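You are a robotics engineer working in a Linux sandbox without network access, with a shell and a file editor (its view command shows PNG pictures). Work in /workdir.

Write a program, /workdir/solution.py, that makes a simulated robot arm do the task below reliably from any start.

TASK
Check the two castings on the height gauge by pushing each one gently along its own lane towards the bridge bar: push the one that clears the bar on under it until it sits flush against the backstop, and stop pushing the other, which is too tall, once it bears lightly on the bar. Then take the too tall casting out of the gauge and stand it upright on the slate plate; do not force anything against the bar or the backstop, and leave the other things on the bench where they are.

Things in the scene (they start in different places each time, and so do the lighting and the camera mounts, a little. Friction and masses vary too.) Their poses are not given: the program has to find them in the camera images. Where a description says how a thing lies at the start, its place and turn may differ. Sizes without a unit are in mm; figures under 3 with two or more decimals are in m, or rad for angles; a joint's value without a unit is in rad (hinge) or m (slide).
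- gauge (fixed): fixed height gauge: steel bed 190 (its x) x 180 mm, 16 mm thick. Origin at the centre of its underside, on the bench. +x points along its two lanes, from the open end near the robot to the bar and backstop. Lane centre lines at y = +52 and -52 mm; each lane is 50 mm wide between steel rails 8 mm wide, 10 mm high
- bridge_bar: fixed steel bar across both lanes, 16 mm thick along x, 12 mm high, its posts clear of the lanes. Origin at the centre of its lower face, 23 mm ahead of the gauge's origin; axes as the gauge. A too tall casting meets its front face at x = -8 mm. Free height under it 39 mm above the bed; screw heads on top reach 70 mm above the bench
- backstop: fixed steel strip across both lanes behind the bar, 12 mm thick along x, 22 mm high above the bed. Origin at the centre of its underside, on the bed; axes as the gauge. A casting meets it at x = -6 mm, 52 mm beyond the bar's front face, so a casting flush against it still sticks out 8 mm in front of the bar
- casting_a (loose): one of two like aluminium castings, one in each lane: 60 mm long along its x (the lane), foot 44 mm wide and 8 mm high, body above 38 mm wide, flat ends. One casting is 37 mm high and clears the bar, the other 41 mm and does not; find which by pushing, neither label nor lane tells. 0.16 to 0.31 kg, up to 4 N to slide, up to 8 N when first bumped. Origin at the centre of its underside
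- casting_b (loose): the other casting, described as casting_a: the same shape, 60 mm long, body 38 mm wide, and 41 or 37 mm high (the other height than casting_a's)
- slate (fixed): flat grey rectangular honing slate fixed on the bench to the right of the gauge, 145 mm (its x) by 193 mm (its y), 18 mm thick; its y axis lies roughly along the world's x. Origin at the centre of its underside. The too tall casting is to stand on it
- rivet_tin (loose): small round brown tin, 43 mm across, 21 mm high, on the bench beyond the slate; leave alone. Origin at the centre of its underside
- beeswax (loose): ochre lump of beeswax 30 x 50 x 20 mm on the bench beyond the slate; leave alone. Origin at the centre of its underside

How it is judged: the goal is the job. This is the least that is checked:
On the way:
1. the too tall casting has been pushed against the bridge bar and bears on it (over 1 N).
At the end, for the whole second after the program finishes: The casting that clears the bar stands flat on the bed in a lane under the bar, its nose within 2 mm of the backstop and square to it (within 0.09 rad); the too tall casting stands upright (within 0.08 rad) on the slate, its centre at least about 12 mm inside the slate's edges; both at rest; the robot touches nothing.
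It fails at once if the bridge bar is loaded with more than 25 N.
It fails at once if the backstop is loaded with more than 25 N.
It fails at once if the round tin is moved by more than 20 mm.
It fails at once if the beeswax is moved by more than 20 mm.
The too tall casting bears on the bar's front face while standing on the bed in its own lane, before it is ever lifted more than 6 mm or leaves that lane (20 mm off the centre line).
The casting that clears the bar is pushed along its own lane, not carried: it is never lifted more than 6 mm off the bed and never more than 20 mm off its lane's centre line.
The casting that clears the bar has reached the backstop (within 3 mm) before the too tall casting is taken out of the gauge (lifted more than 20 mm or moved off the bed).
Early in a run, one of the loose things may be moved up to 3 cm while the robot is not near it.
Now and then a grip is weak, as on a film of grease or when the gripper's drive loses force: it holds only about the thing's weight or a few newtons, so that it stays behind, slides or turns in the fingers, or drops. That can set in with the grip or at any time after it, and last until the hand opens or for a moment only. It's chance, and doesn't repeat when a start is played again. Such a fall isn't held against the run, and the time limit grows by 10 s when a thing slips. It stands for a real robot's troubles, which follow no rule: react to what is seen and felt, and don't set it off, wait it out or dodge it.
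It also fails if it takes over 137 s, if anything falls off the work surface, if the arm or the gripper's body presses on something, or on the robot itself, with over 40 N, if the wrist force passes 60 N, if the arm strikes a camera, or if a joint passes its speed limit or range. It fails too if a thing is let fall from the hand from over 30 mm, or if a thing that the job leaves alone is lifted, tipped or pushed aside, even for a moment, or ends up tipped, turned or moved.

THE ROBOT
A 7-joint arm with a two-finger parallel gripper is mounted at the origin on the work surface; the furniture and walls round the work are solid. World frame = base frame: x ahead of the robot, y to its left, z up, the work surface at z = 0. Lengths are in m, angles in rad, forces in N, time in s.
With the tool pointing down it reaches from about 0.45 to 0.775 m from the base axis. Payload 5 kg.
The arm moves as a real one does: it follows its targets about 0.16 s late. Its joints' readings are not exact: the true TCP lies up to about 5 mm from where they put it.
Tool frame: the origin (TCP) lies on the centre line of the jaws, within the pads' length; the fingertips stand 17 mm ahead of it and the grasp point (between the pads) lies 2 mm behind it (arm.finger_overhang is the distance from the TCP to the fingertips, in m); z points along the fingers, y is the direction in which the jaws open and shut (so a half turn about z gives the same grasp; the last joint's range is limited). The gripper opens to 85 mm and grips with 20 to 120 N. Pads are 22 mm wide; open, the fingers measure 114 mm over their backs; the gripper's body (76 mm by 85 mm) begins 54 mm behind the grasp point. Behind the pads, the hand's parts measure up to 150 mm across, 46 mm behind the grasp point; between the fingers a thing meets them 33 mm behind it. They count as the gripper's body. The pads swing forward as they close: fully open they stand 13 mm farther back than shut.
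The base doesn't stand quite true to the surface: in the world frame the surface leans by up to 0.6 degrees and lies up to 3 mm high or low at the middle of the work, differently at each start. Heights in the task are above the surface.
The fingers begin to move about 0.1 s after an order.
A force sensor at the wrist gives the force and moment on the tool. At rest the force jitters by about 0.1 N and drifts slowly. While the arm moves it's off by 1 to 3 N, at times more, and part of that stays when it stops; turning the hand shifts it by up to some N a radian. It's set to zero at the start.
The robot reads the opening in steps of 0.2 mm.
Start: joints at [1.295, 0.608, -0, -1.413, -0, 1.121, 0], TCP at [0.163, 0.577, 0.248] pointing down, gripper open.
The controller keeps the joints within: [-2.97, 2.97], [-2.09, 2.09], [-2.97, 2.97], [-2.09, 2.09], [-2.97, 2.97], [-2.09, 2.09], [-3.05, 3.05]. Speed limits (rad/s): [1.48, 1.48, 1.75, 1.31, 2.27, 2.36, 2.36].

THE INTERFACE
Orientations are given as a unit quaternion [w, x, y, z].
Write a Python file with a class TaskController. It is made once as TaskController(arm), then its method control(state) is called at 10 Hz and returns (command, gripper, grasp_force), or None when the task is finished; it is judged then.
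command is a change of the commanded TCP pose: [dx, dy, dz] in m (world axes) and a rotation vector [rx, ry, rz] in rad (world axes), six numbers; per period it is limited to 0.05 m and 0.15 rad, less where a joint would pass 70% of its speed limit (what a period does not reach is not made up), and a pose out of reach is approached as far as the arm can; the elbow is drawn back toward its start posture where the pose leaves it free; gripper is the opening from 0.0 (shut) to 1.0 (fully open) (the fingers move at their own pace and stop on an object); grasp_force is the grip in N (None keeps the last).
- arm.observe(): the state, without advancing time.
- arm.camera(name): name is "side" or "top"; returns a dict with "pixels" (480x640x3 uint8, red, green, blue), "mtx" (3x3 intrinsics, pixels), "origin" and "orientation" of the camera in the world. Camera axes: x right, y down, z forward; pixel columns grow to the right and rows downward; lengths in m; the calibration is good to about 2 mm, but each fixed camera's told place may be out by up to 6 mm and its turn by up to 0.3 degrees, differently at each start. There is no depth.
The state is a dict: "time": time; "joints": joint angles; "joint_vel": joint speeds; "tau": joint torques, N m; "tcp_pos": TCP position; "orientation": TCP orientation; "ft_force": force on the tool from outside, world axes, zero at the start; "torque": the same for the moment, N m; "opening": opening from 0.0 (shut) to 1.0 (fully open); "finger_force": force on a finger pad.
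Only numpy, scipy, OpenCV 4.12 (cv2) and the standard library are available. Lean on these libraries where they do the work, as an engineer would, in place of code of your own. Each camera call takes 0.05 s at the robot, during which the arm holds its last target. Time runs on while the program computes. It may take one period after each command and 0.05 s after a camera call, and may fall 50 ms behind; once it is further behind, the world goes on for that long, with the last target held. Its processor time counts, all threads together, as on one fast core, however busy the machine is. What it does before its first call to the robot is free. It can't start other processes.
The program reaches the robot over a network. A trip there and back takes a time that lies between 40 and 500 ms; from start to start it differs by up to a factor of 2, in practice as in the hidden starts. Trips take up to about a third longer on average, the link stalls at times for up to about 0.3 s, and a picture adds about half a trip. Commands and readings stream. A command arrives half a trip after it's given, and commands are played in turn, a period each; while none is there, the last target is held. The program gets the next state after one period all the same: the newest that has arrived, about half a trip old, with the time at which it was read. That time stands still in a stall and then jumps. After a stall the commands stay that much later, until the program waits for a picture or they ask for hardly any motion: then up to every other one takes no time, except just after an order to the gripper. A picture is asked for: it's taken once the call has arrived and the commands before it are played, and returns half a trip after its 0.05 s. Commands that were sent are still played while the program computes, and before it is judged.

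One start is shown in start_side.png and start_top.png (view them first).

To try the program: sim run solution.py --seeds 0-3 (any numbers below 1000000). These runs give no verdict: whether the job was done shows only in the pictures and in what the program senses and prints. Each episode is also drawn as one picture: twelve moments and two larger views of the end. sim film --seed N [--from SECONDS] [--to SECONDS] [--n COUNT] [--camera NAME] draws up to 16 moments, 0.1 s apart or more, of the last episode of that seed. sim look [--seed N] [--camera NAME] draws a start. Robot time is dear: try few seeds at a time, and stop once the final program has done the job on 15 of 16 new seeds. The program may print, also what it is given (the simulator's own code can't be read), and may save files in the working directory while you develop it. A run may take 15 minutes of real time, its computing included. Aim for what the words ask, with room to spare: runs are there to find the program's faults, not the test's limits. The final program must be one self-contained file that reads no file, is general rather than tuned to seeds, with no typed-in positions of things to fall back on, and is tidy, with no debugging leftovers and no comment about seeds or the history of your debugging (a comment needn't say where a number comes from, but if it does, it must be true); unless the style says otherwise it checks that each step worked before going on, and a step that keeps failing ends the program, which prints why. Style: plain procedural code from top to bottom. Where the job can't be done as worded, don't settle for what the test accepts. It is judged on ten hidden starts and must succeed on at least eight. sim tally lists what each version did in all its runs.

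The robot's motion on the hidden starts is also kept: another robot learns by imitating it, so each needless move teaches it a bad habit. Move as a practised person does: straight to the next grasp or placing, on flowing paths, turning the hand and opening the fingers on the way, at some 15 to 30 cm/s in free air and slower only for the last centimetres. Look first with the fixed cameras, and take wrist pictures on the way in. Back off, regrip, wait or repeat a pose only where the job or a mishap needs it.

View /workdir/start_side.png

View /workdir/start_top.png

```bash
cd /workdir; ls -la; sim --help; sim run --help; sim look --help; sim film --help; nproc; python3 -c "import cv2,scipy,numpy;print(cv2.__version__,scipy.__version__,numpy.__version__)"
```

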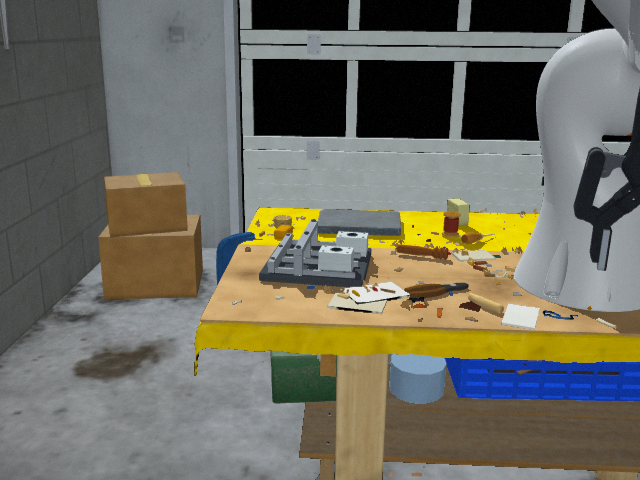

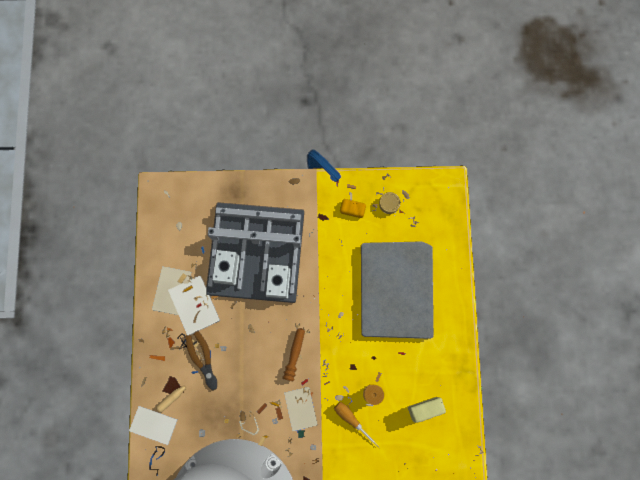

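```text
total 840
drwxr-xr-x  3 agent agent   4096 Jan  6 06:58 .
drwxr-xr-x 23 root  root    4096 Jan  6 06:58 ..
drwxr-xr-x  2 agent agent   4096 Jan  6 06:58 pics
-rw-r--r--  1 agent agent 466018 Jan  1  1970 start_side.png
-rw-r--r--  1 agent agent 379497 Jan  1  1970 start_top.png
usage: sim [-h] {run,look,film,tally} ...

positional arguments:
  {run,look,film,tally}

options:
  -h, --help            show this help message and exit
usage: sim run [-h] [--seeds SEEDS] [--film] program

positional arguments:
  program

options:
  -h, --help     show this help message and exit
  --seeds SEEDS
  --film
usage: sim look [-h] [--seed SEED] [--camera CAMERA]

options:
  -h, --help       show this help message and exit
  --seed SEED
  --camera CAMERA
usage: sim film [-h] [--seed SEED] [--from START] [--to STOP] [--n N]
                [--camera CAMERA]

options:
  -h, --help       show this help message and exit
  --seed SEED
  --from START
  --to STOP
  --n N
  --camera CAMERA
4
4.12.0 1.16.1 2.3.5
```

```bash
cd /workdir; for s in 0 1 2; do sim look --seed $s; done; sim look --seed 3 --camera top; ls pics; sim tally
```

```text
picture: /workdir/pics/look_1.png
picture: /workdir/pics/look_2.png
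picture: /workdir/pics/look_3.png
picture: /workdir/pics/look_4.png
look_1.png
look_2.png
look_3.png
look_4.png
no runs yet
```

View /workdir/pics/look_1.png

View /workdir/pics/look_2.png

View /workdir/pics/look_4.png

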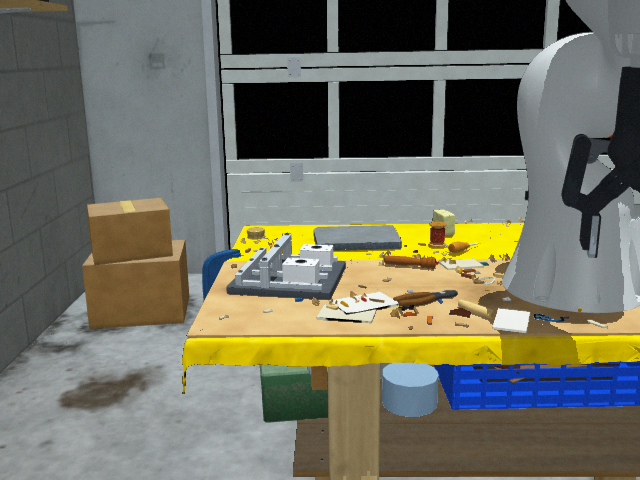

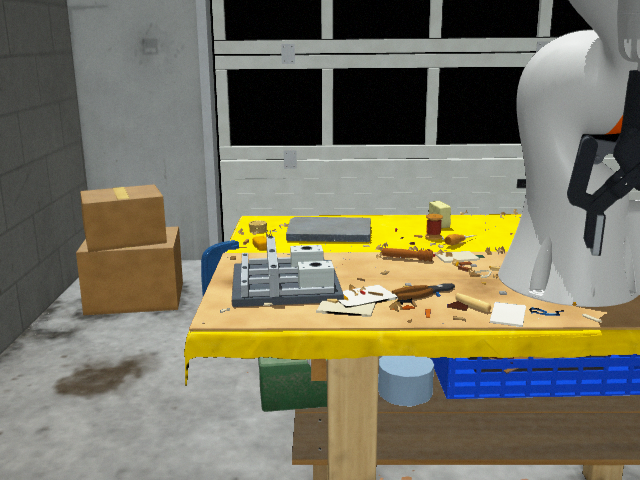

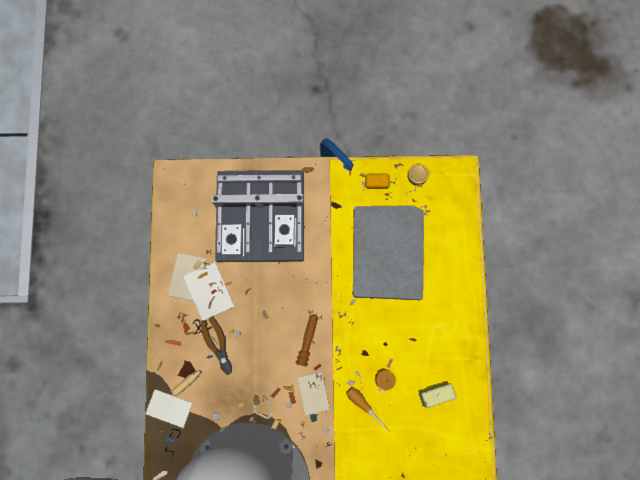

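```bash
cd /workdir; mkdir -p data; cat > probe.py <<'E'
import numpy as np, pickle, glob, time
class TaskController:
    def __init__(s, arm):
        s.arm=arm
    def control(s, st):
        d={n:s.arm.camera(n) for n in ("top","side")}
        d["st"]=st
        n=len(glob.glob("/workdir/data/p*.pkl"))
        pickle.dump(d,open(f"/workdir/data/p{n:02d}_{time.time_ns()%100000}.pkl","wb"))
        print(st, s.arm.finger_overhang, [a for a in dir(s.arm) if a[0]!='_'], s.arm.observe()["time"])
        for k in ("top","side"): print({a:b for a,b in d[k].items() if a!="pixels"})
        return None
E
time sim run probe.py --seeds 0-7; ls data pics
```

```text
seed 0: ran (2.41 s)
  peaks (forces smoothed over 0.04 s; joint_speed as a share of its limit): {'wrist_N': 0.02, 'joint_speed': 0.0}
  printed:
    {'time': 0.0, 'joints': array([ 1.29499423e+00,  6.07796873e-01,  1.12758415e-05, -1.41319746e+00,
           -7.39561572e-10,  1.12058368e+00,  1.10731633e-05]), 'joint_vel': array([-0.00146827, -0.00046034, -0.0013677 ,  0.00018503,  0.00077351,
            0.00236897,  0.00029329]), 'tau': array([-1.14784086e-01, -5.83136372e+01, -4.93155309e-01,  2.39011286e+01,
           -6.49723161e-01,  4.78776278e-03,  7.05462287e-03]), 'tcp_pos': array([0.16338357, 0.57732003, 0.24832389]), 'orientation': array([-6.98438554e-06,  7.97596562e-01,  6.03191283e-01,  3.89823462e-06]), 'ft_force': array([0., 0., 0.]), 'torque': array([-0.00177499, -0.00114813, -0.00266987]), 'finger_force': 0.0, 'opening': 1.0002810304449647} 0.017 ['IKError', 'camera', 'finger_overhang', 'observe'] 0.95
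    {'mtx': array([[677.29924149,   0.        , 321.64480282],
           [  0.        , 677.29924149, 239.62270623],
           [  0.        ,   0.        ,   1.        ]]), 'origin': array([ 0.24054247, -0.1485424 ,  1.35734872]), 'orientation': array([-0.06872565,  0.70467435, -0.70307205,  0.06633653])}
    {'mtx': array([[646.68796886,   0.        , 312.55837914],
           [  0.        , 646.68796886, 226.40190089],
           [  0.        ,   0.        ,   1.        ]]), 'origin': array([0.43443002, 1.11404888, 0.4205737 ]), 'orientation': array([ 0.01311886, -0.0063887 ,  0.79552279, -0.60574794])}
seed 1: ran (2.69 s)
  peaks (forces smoothed over 0.04 s; joint_speed as a share of its limit): {'wrist_N': 0.05, 'joint_speed': 0.0}
  printed:
    {'time': 0.0, 'joints': array([ 1.29500125e+00,  6.07803376e-01,  1.41518688e-06, -1.41320451e+00,
            2.03339947e-06,  1.12060215e+00, -2.88705546e-06]), 'joint_vel': array([-0.00132435, -0.0001012 ,  0.00168834,  0.00151265,  0.00089047,
            0.00094499,  0.00059018]), 'tau': array([-4.77227152e-01, -5.80201553e+01, -6.57907441e-01,  2.40240325e+01,
           -6.60790342e-01, -1.47515038e-02,  6.89390856e-03]), 'tcp_pos': array([0.1633818 , 0.57731101, 0.24831745]), 'orientation': array([ 4.18913386e-06,  7.97592943e-01,  6.03196069e-01, -7.72671104e-06]), 'ft_force': array([0., 0., 0.]), 'torque': array([ 0.00263465, -0.00602797,  0.00178343]), 'finger_force': 0.0, 'opening': 1.0002810304449647} 0.017 ['IKError', 'camera', 'finger_overhang', 'observe'] 1.2
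    {'mtx': array([[677.29924149,   0.        , 321.64480282],
           [  0.        , 677.29924149, 239.62270623],
           [  0.        ,   0.        ,   1.        ]]), 'origin': array([ 0.25126979, -0.15093855,  1.35187465]), 'orientation': array([ 0.05402097, -0.69826221,  0.71143274, -0.05809542])}
    {'mtx': array([[646.68796886,   0.        , 312.55837914],
           [  0.        , 646.68796886, 226.40190089],
           [  0.        ,   0.        ,   1.        ]]), 'origin': array([0.45553477, 1.1215998 , 0.43338192]), 'orientation': array([ 0.00285154, -0.0041848 ,  0.8001299 , -0.59980538])}
seed 2: ran (2.65 s)
  peaks (forces smoothed over 0.04 s; joint_speed as a share of its limit): {'wrist_N': 0.02, 'joint_speed': 0.0}
  printed:
    {'time': 0.0, 'joints': array([ 1.29501072e+00,  6.07803602e-01,  5.81707107e-06, -1.41319799e+00,
           -5.68111470e-06,  1.12060795e+00,  1.73573714e-06]), 'joint_vel': array([ 0.00086808,  0.00047984,  0.0009422 , -0.00120486,  0.00069486,
            0.00023083,  0.00010567]), 'tau': array([-2.65240733e-02, -5.83762080e+01, -4.59371125e-01,  2.38734111e+01,
           -6.43287727e-01,  1.05820437e-02, -1.21577279e-03]), 'tcp_pos': array([0.16337623, 0.57731395, 0.24831966]), 'orientation': array([ 5.80968346e-06,  7.97589380e-01,  6.03200779e-01, -6.19557289e-06]), 'ft_force': array([0., 0., 0.]), 'torque': array([ 0.00066353,  0.00346167, -0.00188536]), 'finger_force': 0.0, 'opening': 1.0002810304449647} 0.017 ['IKError', 'camera', 'finger_overhang', 'observe'] 1.1333
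    {'mtx': array([[677.29924149,   0.        , 321.64480282],
           [  0.        , 677.29924149, 239.62270623],
           [  0.        ,   0.        ,   1.        ]]), 'origin': array([ 0.22393039, -0.16876652,  1.37785965]), 'orientation': array([ 0.07084706, -0.6931825 ,  0.71458094, -0.06207084])}
    {'mtx': array([[646.68796886,   0.        , 312.55837914],
           [  0.        , 646.68796886, 226.40190089],
           [  0.        ,   0.        ,   1.        ]]), 'origin': array([0.45625927, 1.11330513, 0.43728469]), 'orientation': array([ 0.01705945, -0.00151594,  0.80006584, -0.59966769])}
seed 3: ran (2.73 s)
  peaks (forces smoothed over 0.04 s; joint_speed as a share of its limit): {'wrist_N': 0.03, 'joint_speed': 0.0}
  printed:
    {'time': 0.0, 'joints': array([ 1.29500391e+00,  6.07802342e-01, -1.29153318e-06, -1.41319898e+00,
            1.15078879e-05,  1.12059853e+00,  3.93051025e-06]), 'joint_vel': array([ 9.61640682e-05,  8.85079097e-04, -1.06663092e-04, -5.25522559e-04,
           -1.04992344e-04, -5.14136790e-04,  1.62529380e-04]), 'tau': array([ 5.00551380e-01, -5.83129690e+01, -2.05977138e-01,  2.38905320e+01,
           -6.21602954e-01,  1.00026261e-02,  8.54515773e-03]), 'tcp_pos': array([0.1633804 , 0.57731521, 0.24832005]), 'orientation': array([-1.66615726e-06,  7.97596111e-01,  6.03191880e-01, -5.77411575e-06]), 'ft_force': array([0., 0., 0.]), 'torque': array([-0.00175348, -0.00243765, -0.00372759]), 'finger_force': 0.0, 'opening': 1.0002810304449647} 0.017 ['IKError', 'camera', 'finger_overhang', 'observe'] 1.175
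    {'mtx': array([[677.29924149,   0.        , 321.64480282],
           [  0.        , 677.29924149, 239.62270623],
           [  0.        ,   0.        ,   1.        ]]), 'origin': array([ 0.22799158, -0.16357747,  1.36905297]), 'orientation': array([ 0.06733209, -0.69952585,  0.70867337, -0.06254626])}
    {'mtx': array([[646.68796886,   0.        , 312.55837914],
           [  0.        , 646.68796886, 226.40190089],
           [  0.        ,   0.        ,   1.        ]]), 'origin': array([0.42974961, 1.11262773, 0.42661447]), 'orientation': array([ 0.00732095, -0.02304312,  0.79992904, -0.59960733])}
seed 4: ran (2.72 s)
  peaks (forces smoothed over 0.04 s; joint_speed as a share of its limit): {'wrist_N': 0.03, 'joint_speed': 0.0}
  printed:
    {'time': 0.0, 'joints': array([ 1.29500289e+00,  6.07803800e-01,  3.86828022e-06, -1.41319321e+00,
            3.40726917e-06,  1.12059815e+00, -1.12785570e-05]), 'joint_vel': array([-4.82134226e-04, -9.66538043e-04, -4.22754457e-04,  7.12756696e-05,
            6.24268545e-04, -4.55312285e-04, -3.82787012e-06]), 'tau': array([-3.16729268e-01, -5.80162375e+01, -5.90868109e-01,  2.40247732e+01,
           -6.62720087e-01, -8.38497949e-03, -3.11226159e-03]), 'tcp_pos': array([0.16338091, 0.57731775, 0.24832126]), 'orientation': array([-1.34903603e-06,  7.97589493e-01,  6.03200631e-01, -2.59025398e-06]), 'ft_force': array([0., 0., 0.]), 'torque': array([ 0.00692369, -0.00497288,  0.00743525]), 'finger_force': 0.0, 'opening': 1.0002810304449647} 0.017 ['IKError', 'camera', 'finger_overhang', 'observe'] 1.2083
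    {'mtx': array([[677.29924149,   0.        , 321.64480282],
           [  0.        , 677.29924149, 239.62270623],
           [  0.        ,   0.        ,   1.        ]]), 'origin': array([ 0.25019515, -0.15109256,  1.35101295]), 'orientation': array([ 0.06335719, -0.69265078,  0.71516375, -0.06900418])}
    {'mtx': array([[646.68796886,   0.        , 312.55837914],
           [  0.        , 646.68796886, 226.40190089],
           [  0.        ,   0.        ,   1.        ]]), 'origin': array([0.44352266, 1.12340195, 0.43551033]), 'orientation': array([ 0.00118589, -0.02854073,  0.7952287 , -0.60563631])}
seed 5: ran (2.33 s)
  peaks (forces smoothed over 0.04 s; joint_speed as a share of its limit): {'wrist_N': 0.03, 'joint_speed': 0.0}
  printed:
    {'time': 0.0, 'joints': array([ 1.29500431e+00,  6.07796240e-01,  2.06869318e-06, -1.41320953e+00,
            4.83503653e-06,  1.12058935e+00, -1.34819767e-05]), 'joint_vel': array([-6.86079766e-04, -1.22611763e-03,  5.07205580e-04, -7.84747584e-05,
            7.21621619e-04, -2.65924987e-03, -9.26770453e-04]), 'tau': array([-1.57368847e-01, -5.84219355e+01, -5.17364798e-01,  2.38472012e+01,
           -6.53780323e-01,  1.15706247e-02,  1.02108670e-02]), 'tcp_pos': array([0.16337958, 0.57731384, 0.24831992]), 'orientation': array([-1.46315679e-06,  7.97589031e-01,  6.03201241e-01, -2.65304425e-06]), 'ft_force': array([0., 0., 0.]), 'torque': array([-0.00058513,  0.00156621,  0.00251065]), 'finger_force': 0.0, 'opening': 1.0002810304449647} 0.017 ['IKError', 'camera', 'finger_overhang', 'observe'] 0.9083
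    {'mtx': array([[677.29924149,   0.        , 321.64480282],
           [  0.        , 677.29924149, 239.62270623],
           [  0.        ,   0.        ,   1.        ]]), 'origin': array([ 0.21694981, -0.16511303,  1.37585584]), 'orientation': array([ 0.072198  , -0.69641377,  0.71076755, -0.06785863])}
    {'mtx': array([[646.68796886,   0.        , 312.55837914],
           [  0.        , 646.68796886, 226.40190089],
           [  0.        ,   0.        ,   1.        ]]), 'origin': array([0.46297557, 1.10751919, 0.4299101 ]), 'orientation': array([ 0.00904182,  0.00518744,  0.80158318, -0.59779239])}
seed 6: ran (2.61 s)
  peaks (forces smoothed over 0.04 s; joint_speed as a share of its limit): {'wrist_N': 0.03, 'joint_speed': 0.0}
  printed:
    {'time': 0.0, 'joints': array([ 1.29499362e+00,  6.07795108e-01,  1.74030111e-06, -1.41320184e+00,
           -8.05880846e-06,  1.12060664e+00, -1.29455268e-06]), 'joint_vel': array([-1.05633221e-04, -7.16881192e-04, -6.59685712e-04,  2.24107448e-04,
            2.64218008e-04, -2.44409457e-04, -9.47261614e-05]), 'tau': array([-4.35219610e-01, -5.81098842e+01, -6.46107784e-01,  2.39809381e+01,
           -6.72049575e-01, -6.00522508e-03,  1.60999214e-03]), 'tcp_pos': array([0.16338874, 0.57730995, 0.24832337]), 'orientation': array([ 5.79353851e-06,  7.97594322e-01,  6.03194246e-01, -2.47000694e-06]), 'ft_force': array([0., 0., 0.]), 'torque': array([0.00304603, 0.00110848, 0.00141277]), 'finger_force': 0.0, 'opening': 1.0002810304449647} 0.017 ['IKError', 'camera', 'finger_overhang', 'observe'] 0.95
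    {'mtx': array([[677.29924149,   0.        , 321.64480282],
           [  0.        , 677.29924149, 239.62270623],
           [  0.        ,   0.        ,   1.        ]]), 'origin': array([ 0.2343082 , -0.17441046,  1.38174504]), 'orientation': array([-0.06368346,  0.71254676, -0.69611019,  0.06043291])}
    {'mtx': array([[646.68796886,   0.        , 312.55837914],
           [  0.        , 646.68796886, 226.40190089],
           [  0.        ,   0.        ,   1.        ]]), 'origin': array([0.44033325, 1.11054768, 0.43992675]), 'orientation': array([ 0.0059403 , -0.01323372,  0.80285627, -0.59599614])}
seed 7: ran (2.66 s)
  peaks (forces smoothed over 0.04 s; joint_speed as a share of its limit): {'wrist_N': 0.03, 'joint_speed': 0.0}
  printed:
    {'time': 0.0, 'joints': array([ 1.29499616e+00,  6.07803967e-01,  2.81667251e-07, -1.41321232e+00,
            3.56201170e-06,  1.12059149e+00, -1.66909900e-06]), 'joint_vel': array([-5.53262429e-05, -4.63355632e-05,  1.31433739e-03, -1.26569620e-03,
            4.06310036e-04,  6.64071304e-04, -4.84060450e-04]), 'tau': array([ 1.33174572e-01, -5.84502142e+01, -3.96794128e-01,  2.38542579e+01,
           -6.40648070e-01,  7.11391375e-03,  7.65249593e-03]), 'tcp_pos': array([0.1633848 , 0.57730952, 0.24831428]), 'orientation': array([ 3.21504011e-06,  7.97595326e-01,  6.03192917e-01, -7.04297065e-06]), 'ft_force': array([0., 0., 0.]), 'torque': array([-0.00371821,  0.00249003,  0.00674565]), 'finger_force': 0.0, 'opening': 1.0002810304449647} 0.017 ['IKError', 'camera', 'finger_overhang', 'observe'] 1.1583
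    {'mtx': array([[677.29924149,   0.        , 321.64480282],
           [  0.        , 677.29924149, 239.62270623],
           [  0.        ,   0.        ,   1.        ]]), 'origin': array([ 0.23509139, -0.15369122,  1.34714852]), 'orientation': array([ 0.05710413, -0.69922858,  0.7091893 , -0.06977854])}
    {'mtx': array([[646.68796886,   0.        , 312.55837914],
           [  0.        , 646.68796886, 226.40190089],
           [  0.        ,   0.        ,   1.        ]]), 'origin': array([0.43422973, 1.09401457, 0.41643264]), 'orientation': array([ 0.00516155, -0.02015547,  0.7947119 , -0.60663013])}
8 run
data:
p00_64176.pkl
p01_36146.pkl
p02_32760.pkl
p03_93418.pkl
p04_89111.pkl
p05_36318.pkl
p06_78448.pkl
p07_99715.pkl

pics:
look_1.png
look_2.png
look_3.png
look_4.png

real	0m9.213s
user	0m0.031s
sys	0m0.000s
```

```bash
cd /workdir; cat > crop.py <<'E'
import pickle,glob,cv2,numpy as np
from scipy.spatial.transform import Rotation as R
def proj(c,P):
    r=R.from_quat(c["orientation"],scalar_first=True).as_matrix()
    p=(np.array(P)-c["origin"])@r@c["mtx"].T
    return p[...,:2]/p[...,2:]
T=[];S=[]
for f in sorted(glob.glob("data/p*.pkl")):
    d=pickle.load(open(f,"rb"))
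    u,v=proj(d["top"],[0.6,0.06,0.03]).astype(int)
    T.append(cv2.resize(d["top"]["pixels"][v-75:v+75,u-75:u+75,::-1],None,fx=3.2,fy=3.2,interpolation=cv2.INTER_CUBIC))
    u,v=proj(d["side"],[0.6,0.06,0.03]).astype(int)
    S.append(cv2.resize(d["side"]["pixels"][v-50:v+50,u-90:u+90,::-1],None,fx=4,fy=4,interpolation=cv2.INTER_CUBIC))
cv2.imwrite("T.png",np.vstack([np.hstack(T[:4]),np.hstack(T[4:8])]))
cv2.imwrite("S.png",np.vstack([np.hstack(S[i:i+2]) for i in (0,2,4,6)]))
E
python3 crop.py
```

View /workdir/T.png

View /workdir/S.png

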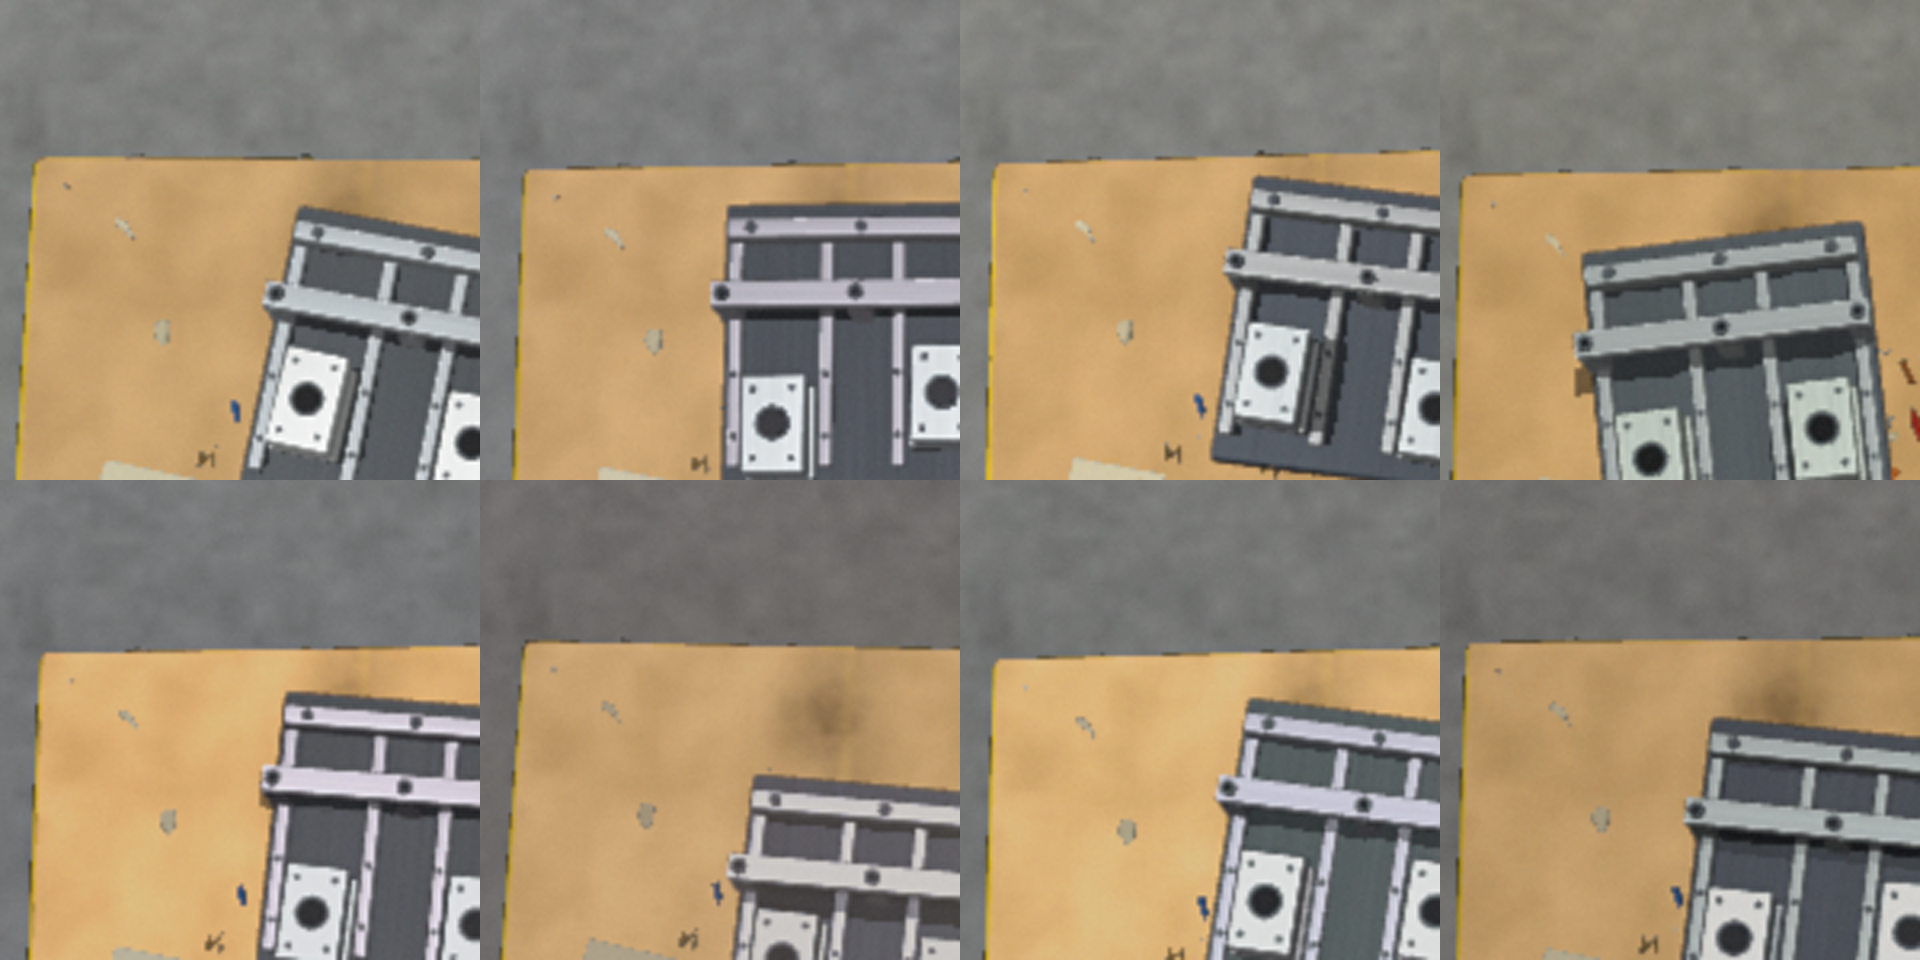

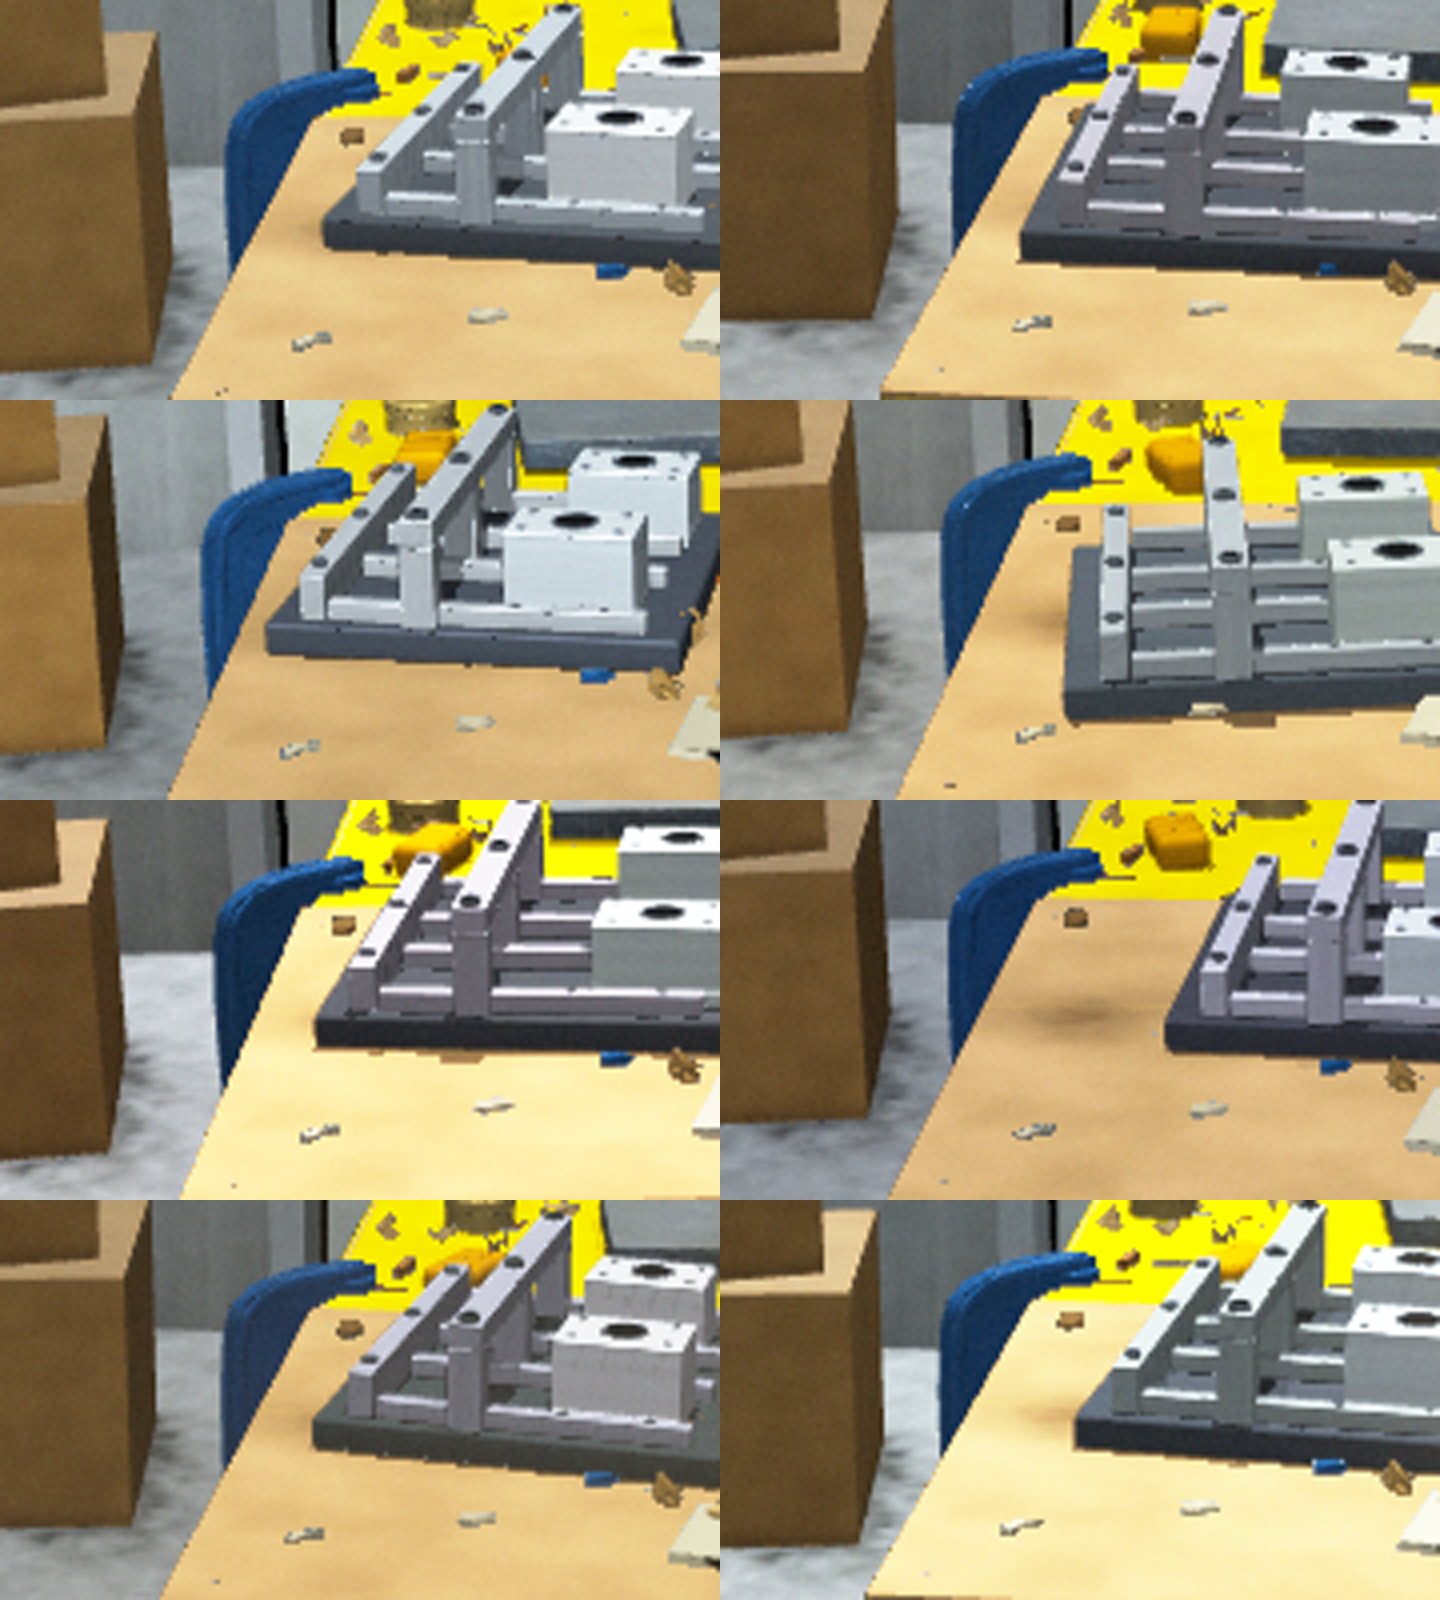

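```bash
cd /workdir; cat > rect.py <<'E'
import pickle,glob,cv2,numpy as np
from crop import proj
T=[]
for f in sorted(glob.glob("data/p*.pkl"))[:8]:
    d=pickle.load(open(f,"rb"))
    X,Y=np.meshgrid(0.75-np.arange(450)*.001,0.15-np.arange(600)*.001,indexing="ij")
    m=proj(d["top"],np.dstack([X,Y,X*0+0.04])).astype(np.float32)
    T.append(cv2.remap(d["top"]["pixels"][...,::-1],m,None,cv2.INTER_CUBIC))
cv2.imwrite("T.png",np.vstack([np.hstack(T[:3]),np.hstack(T[3:6]),np.hstack(T[5:8])]))
E
python3 rect.py
```

View /workdir/T.png

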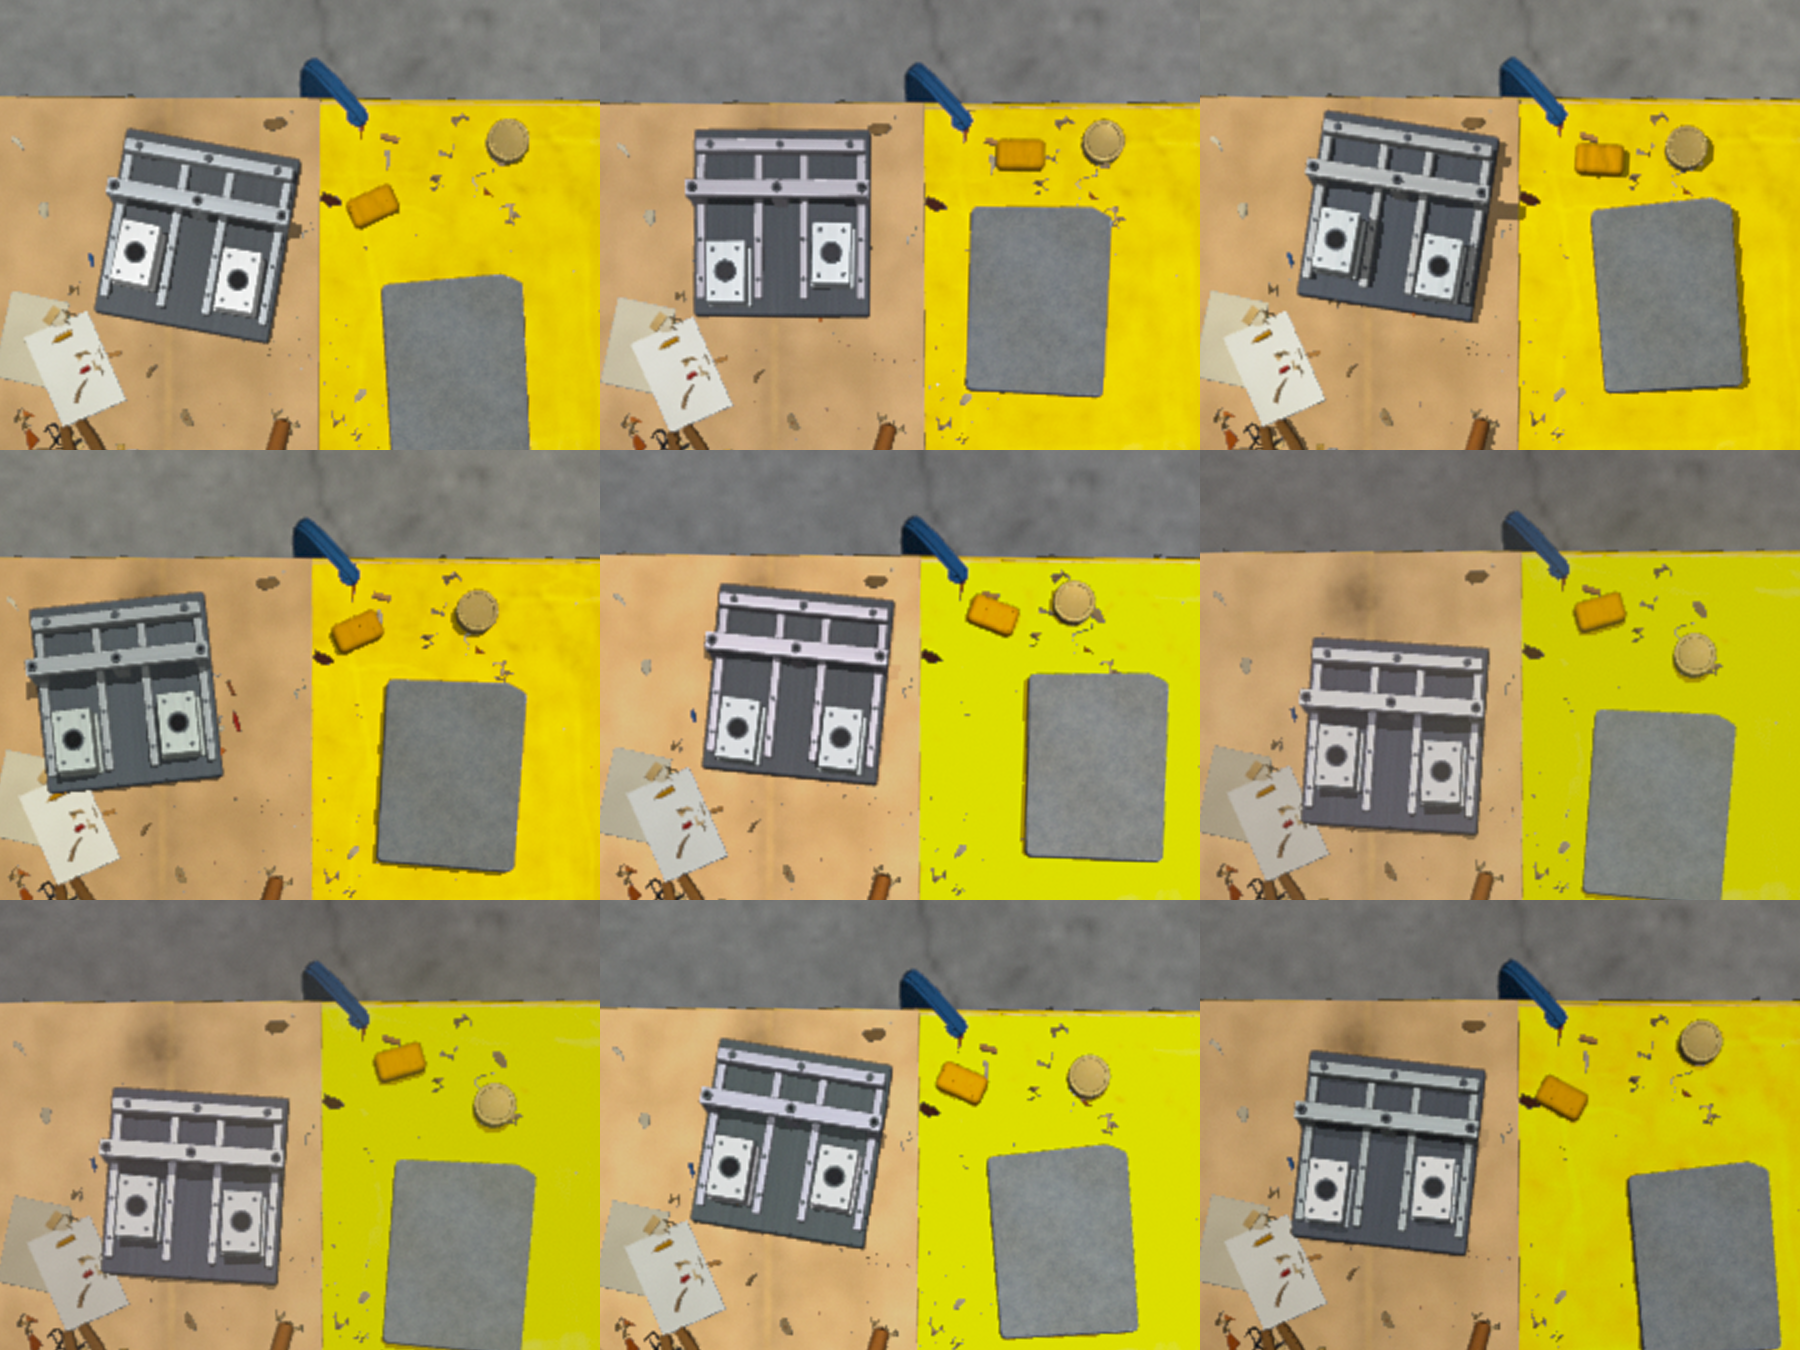

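```bash
cd /workdir; cat > vis.py <<'E'
import cv2, numpy as np
from scipy.spatial import cKDTree
from scipy.spatial.transform import Rotation
from scipy.optimize import minimize
SCREWS=np.array([[.023,y,.070] for y in (-.083,0,.083)]+[[.073,y,.039] for y in (-.070,0,.070)])
def rot_z(a): return Rotation.from_euler("z",a).as_matrix()
def axes(c): return Rotation.from_quat(c["orientation"],scalar_first=True).as_matrix()
def project(c,P):
    p=(np.asarray(P)-c["origin"])@axes(c)@c["mtx"].T
    return p[...,:2]/p[...,2:]
def unproject(c,uv,z):
    uv=np.asarray(uv,float)
    r=np.concatenate([uv,np.ones_like(uv[...,:1])],-1)@np.linalg.inv(c["mtx"]).T@axes(c).T
    return c["origin"]+r*((z-c["origin"][2])/r[...,2:])
def spots(c):
    g=np.log(cv2.cvtColor(c["pixels"],cv2.COLOR_RGB2GRAY).astype(np.float32)+10)
    g=cv2.GaussianBlur(g,(0,0),1.2)
    xx,yy,xy=(cv2.Sobel(g,-1,*d) for d in ((2,0),(0,2),(1,1)))
    s=(xx+yy)/2-np.hypot((xx-yy)/2,xy)
    v,u=np.nonzero((s==cv2.dilate(s,np.ones((5,5))))&(s>0.12))
    return np.c_[u,v].astype(float),s[v,u]
def find_gauge(c):
    uv,s=spots(c)
    P=unproject(c,uv,.070); tree=cKDTree(uv)
    pairs=cKDTree(P).query_pairs(.172,output_type="ndarray")
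    a,b=P[pairs[:,0]],P[pairs[:,1]]
    d=(a-b)*np.sign(a-b)[:,1:2]; yaw=np.arctan2(-d[:,0],d[:,1])
    k=(np.linalg.norm(d,axis=1)>.160)&(abs(yaw)<.8)
    mid,yaw=((a+b)/2)[k],yaw[k]
    W=mid[:,None]+(SCREWS-SCREWS[1])@np.swapaxes(rot_z(yaw),1,2)
    e,idx=tree.query(project(c,W))
    cost=np.minimum(e,4).sum(1); i=cost.argmin()
    return mid[i]-rot_z(yaw[i])@SCREWS[1],yaw[i],np.sort(cost)[:3],len(uv),s[idx[i]],uv[idx[i]]
if __name__=="__main__":
    import pickle,glob,time
    T=[]
    for f in sorted(glob.glob("data/p*.pkl")):
        d=pickle.load(open(f,"rb"));c=d["top"];t=time.time()
        o,y,cost,n,s,uv=find_gauge(c);print(o.round(4),round(y,3),cost.round(1),n,s.round(2),time.time()-t)
        row=[]
        for z in (.069,.038,.055,.026):
            X,Y=np.meshgrid(.11-np.arange(440)*.0005,.11-np.arange(440)*.0005,indexing="ij")
            m=project(c,o+np.dstack([X,Y,X*0+z])@rot_z(y).T).astype(np.float32)
            row.append(cv2.remap(c["pixels"][...,::-1],m,None,cv2.INTER_CUBIC))
        T.append(np.hstack(row))
    cv2.imwrite("T.png",np.vstack([np.mean(T,0).astype(np.uint8),T[1]]))
E
python3 vis.py
```

View /workdir/T.png

```text
[ 0.521  -0.0454  0.    ] -0.181 [ 2.6 10.9 11.1] 206 [0.68 0.74 0.63 0.14 0.23 0.19] 0.01766228675842285
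[ 0.5331 -0.0295  0.    ] -0.002 [ 1.9  9.2 11.2] 219 [0.6  0.63 0.7  0.15 0.18 0.14] 0.0060613155364990234
[ 0.5405 -0.046   0.    ] -0.157 [ 1.5  9.9 10. ] 227 [0.67 0.68 0.66 0.14 0.19 0.19] 0.006722688674926758
[0.5126 0.0274 0.    ] 0.102 [ 2.5 10.5 10.7] 217 [0.59 0.63 0.67 0.18 0.18 0.14] 0.007757902145385742
[ 0.5221 -0.0458  0.    ] -0.109 [ 3.4  9.7 10.4] 235 [0.68 0.69 0.66 0.17 0.2  0.2 ] 0.008628606796264648
[ 0.4697 -0.0417  0.    ] -0.062 [ 2.3 10.2 10.6] 199 [0.57 0.59 0.58 0.16 0.13 0.14] 0.007722139358520508
[ 0.5128 -0.039   0.    ] -0.151 [ 2.8  9.2 11.3] 225 [0.76 0.71 0.67 0.15 0.15 0.18] 0.007332324981689453
[ 0.5019 -0.0349  0.    ] -0.107 [ 3.4 11.2 11.4] 235 [0.68 0.69 0.62 0.23 0.18 0.19] 0.009452104568481445
```

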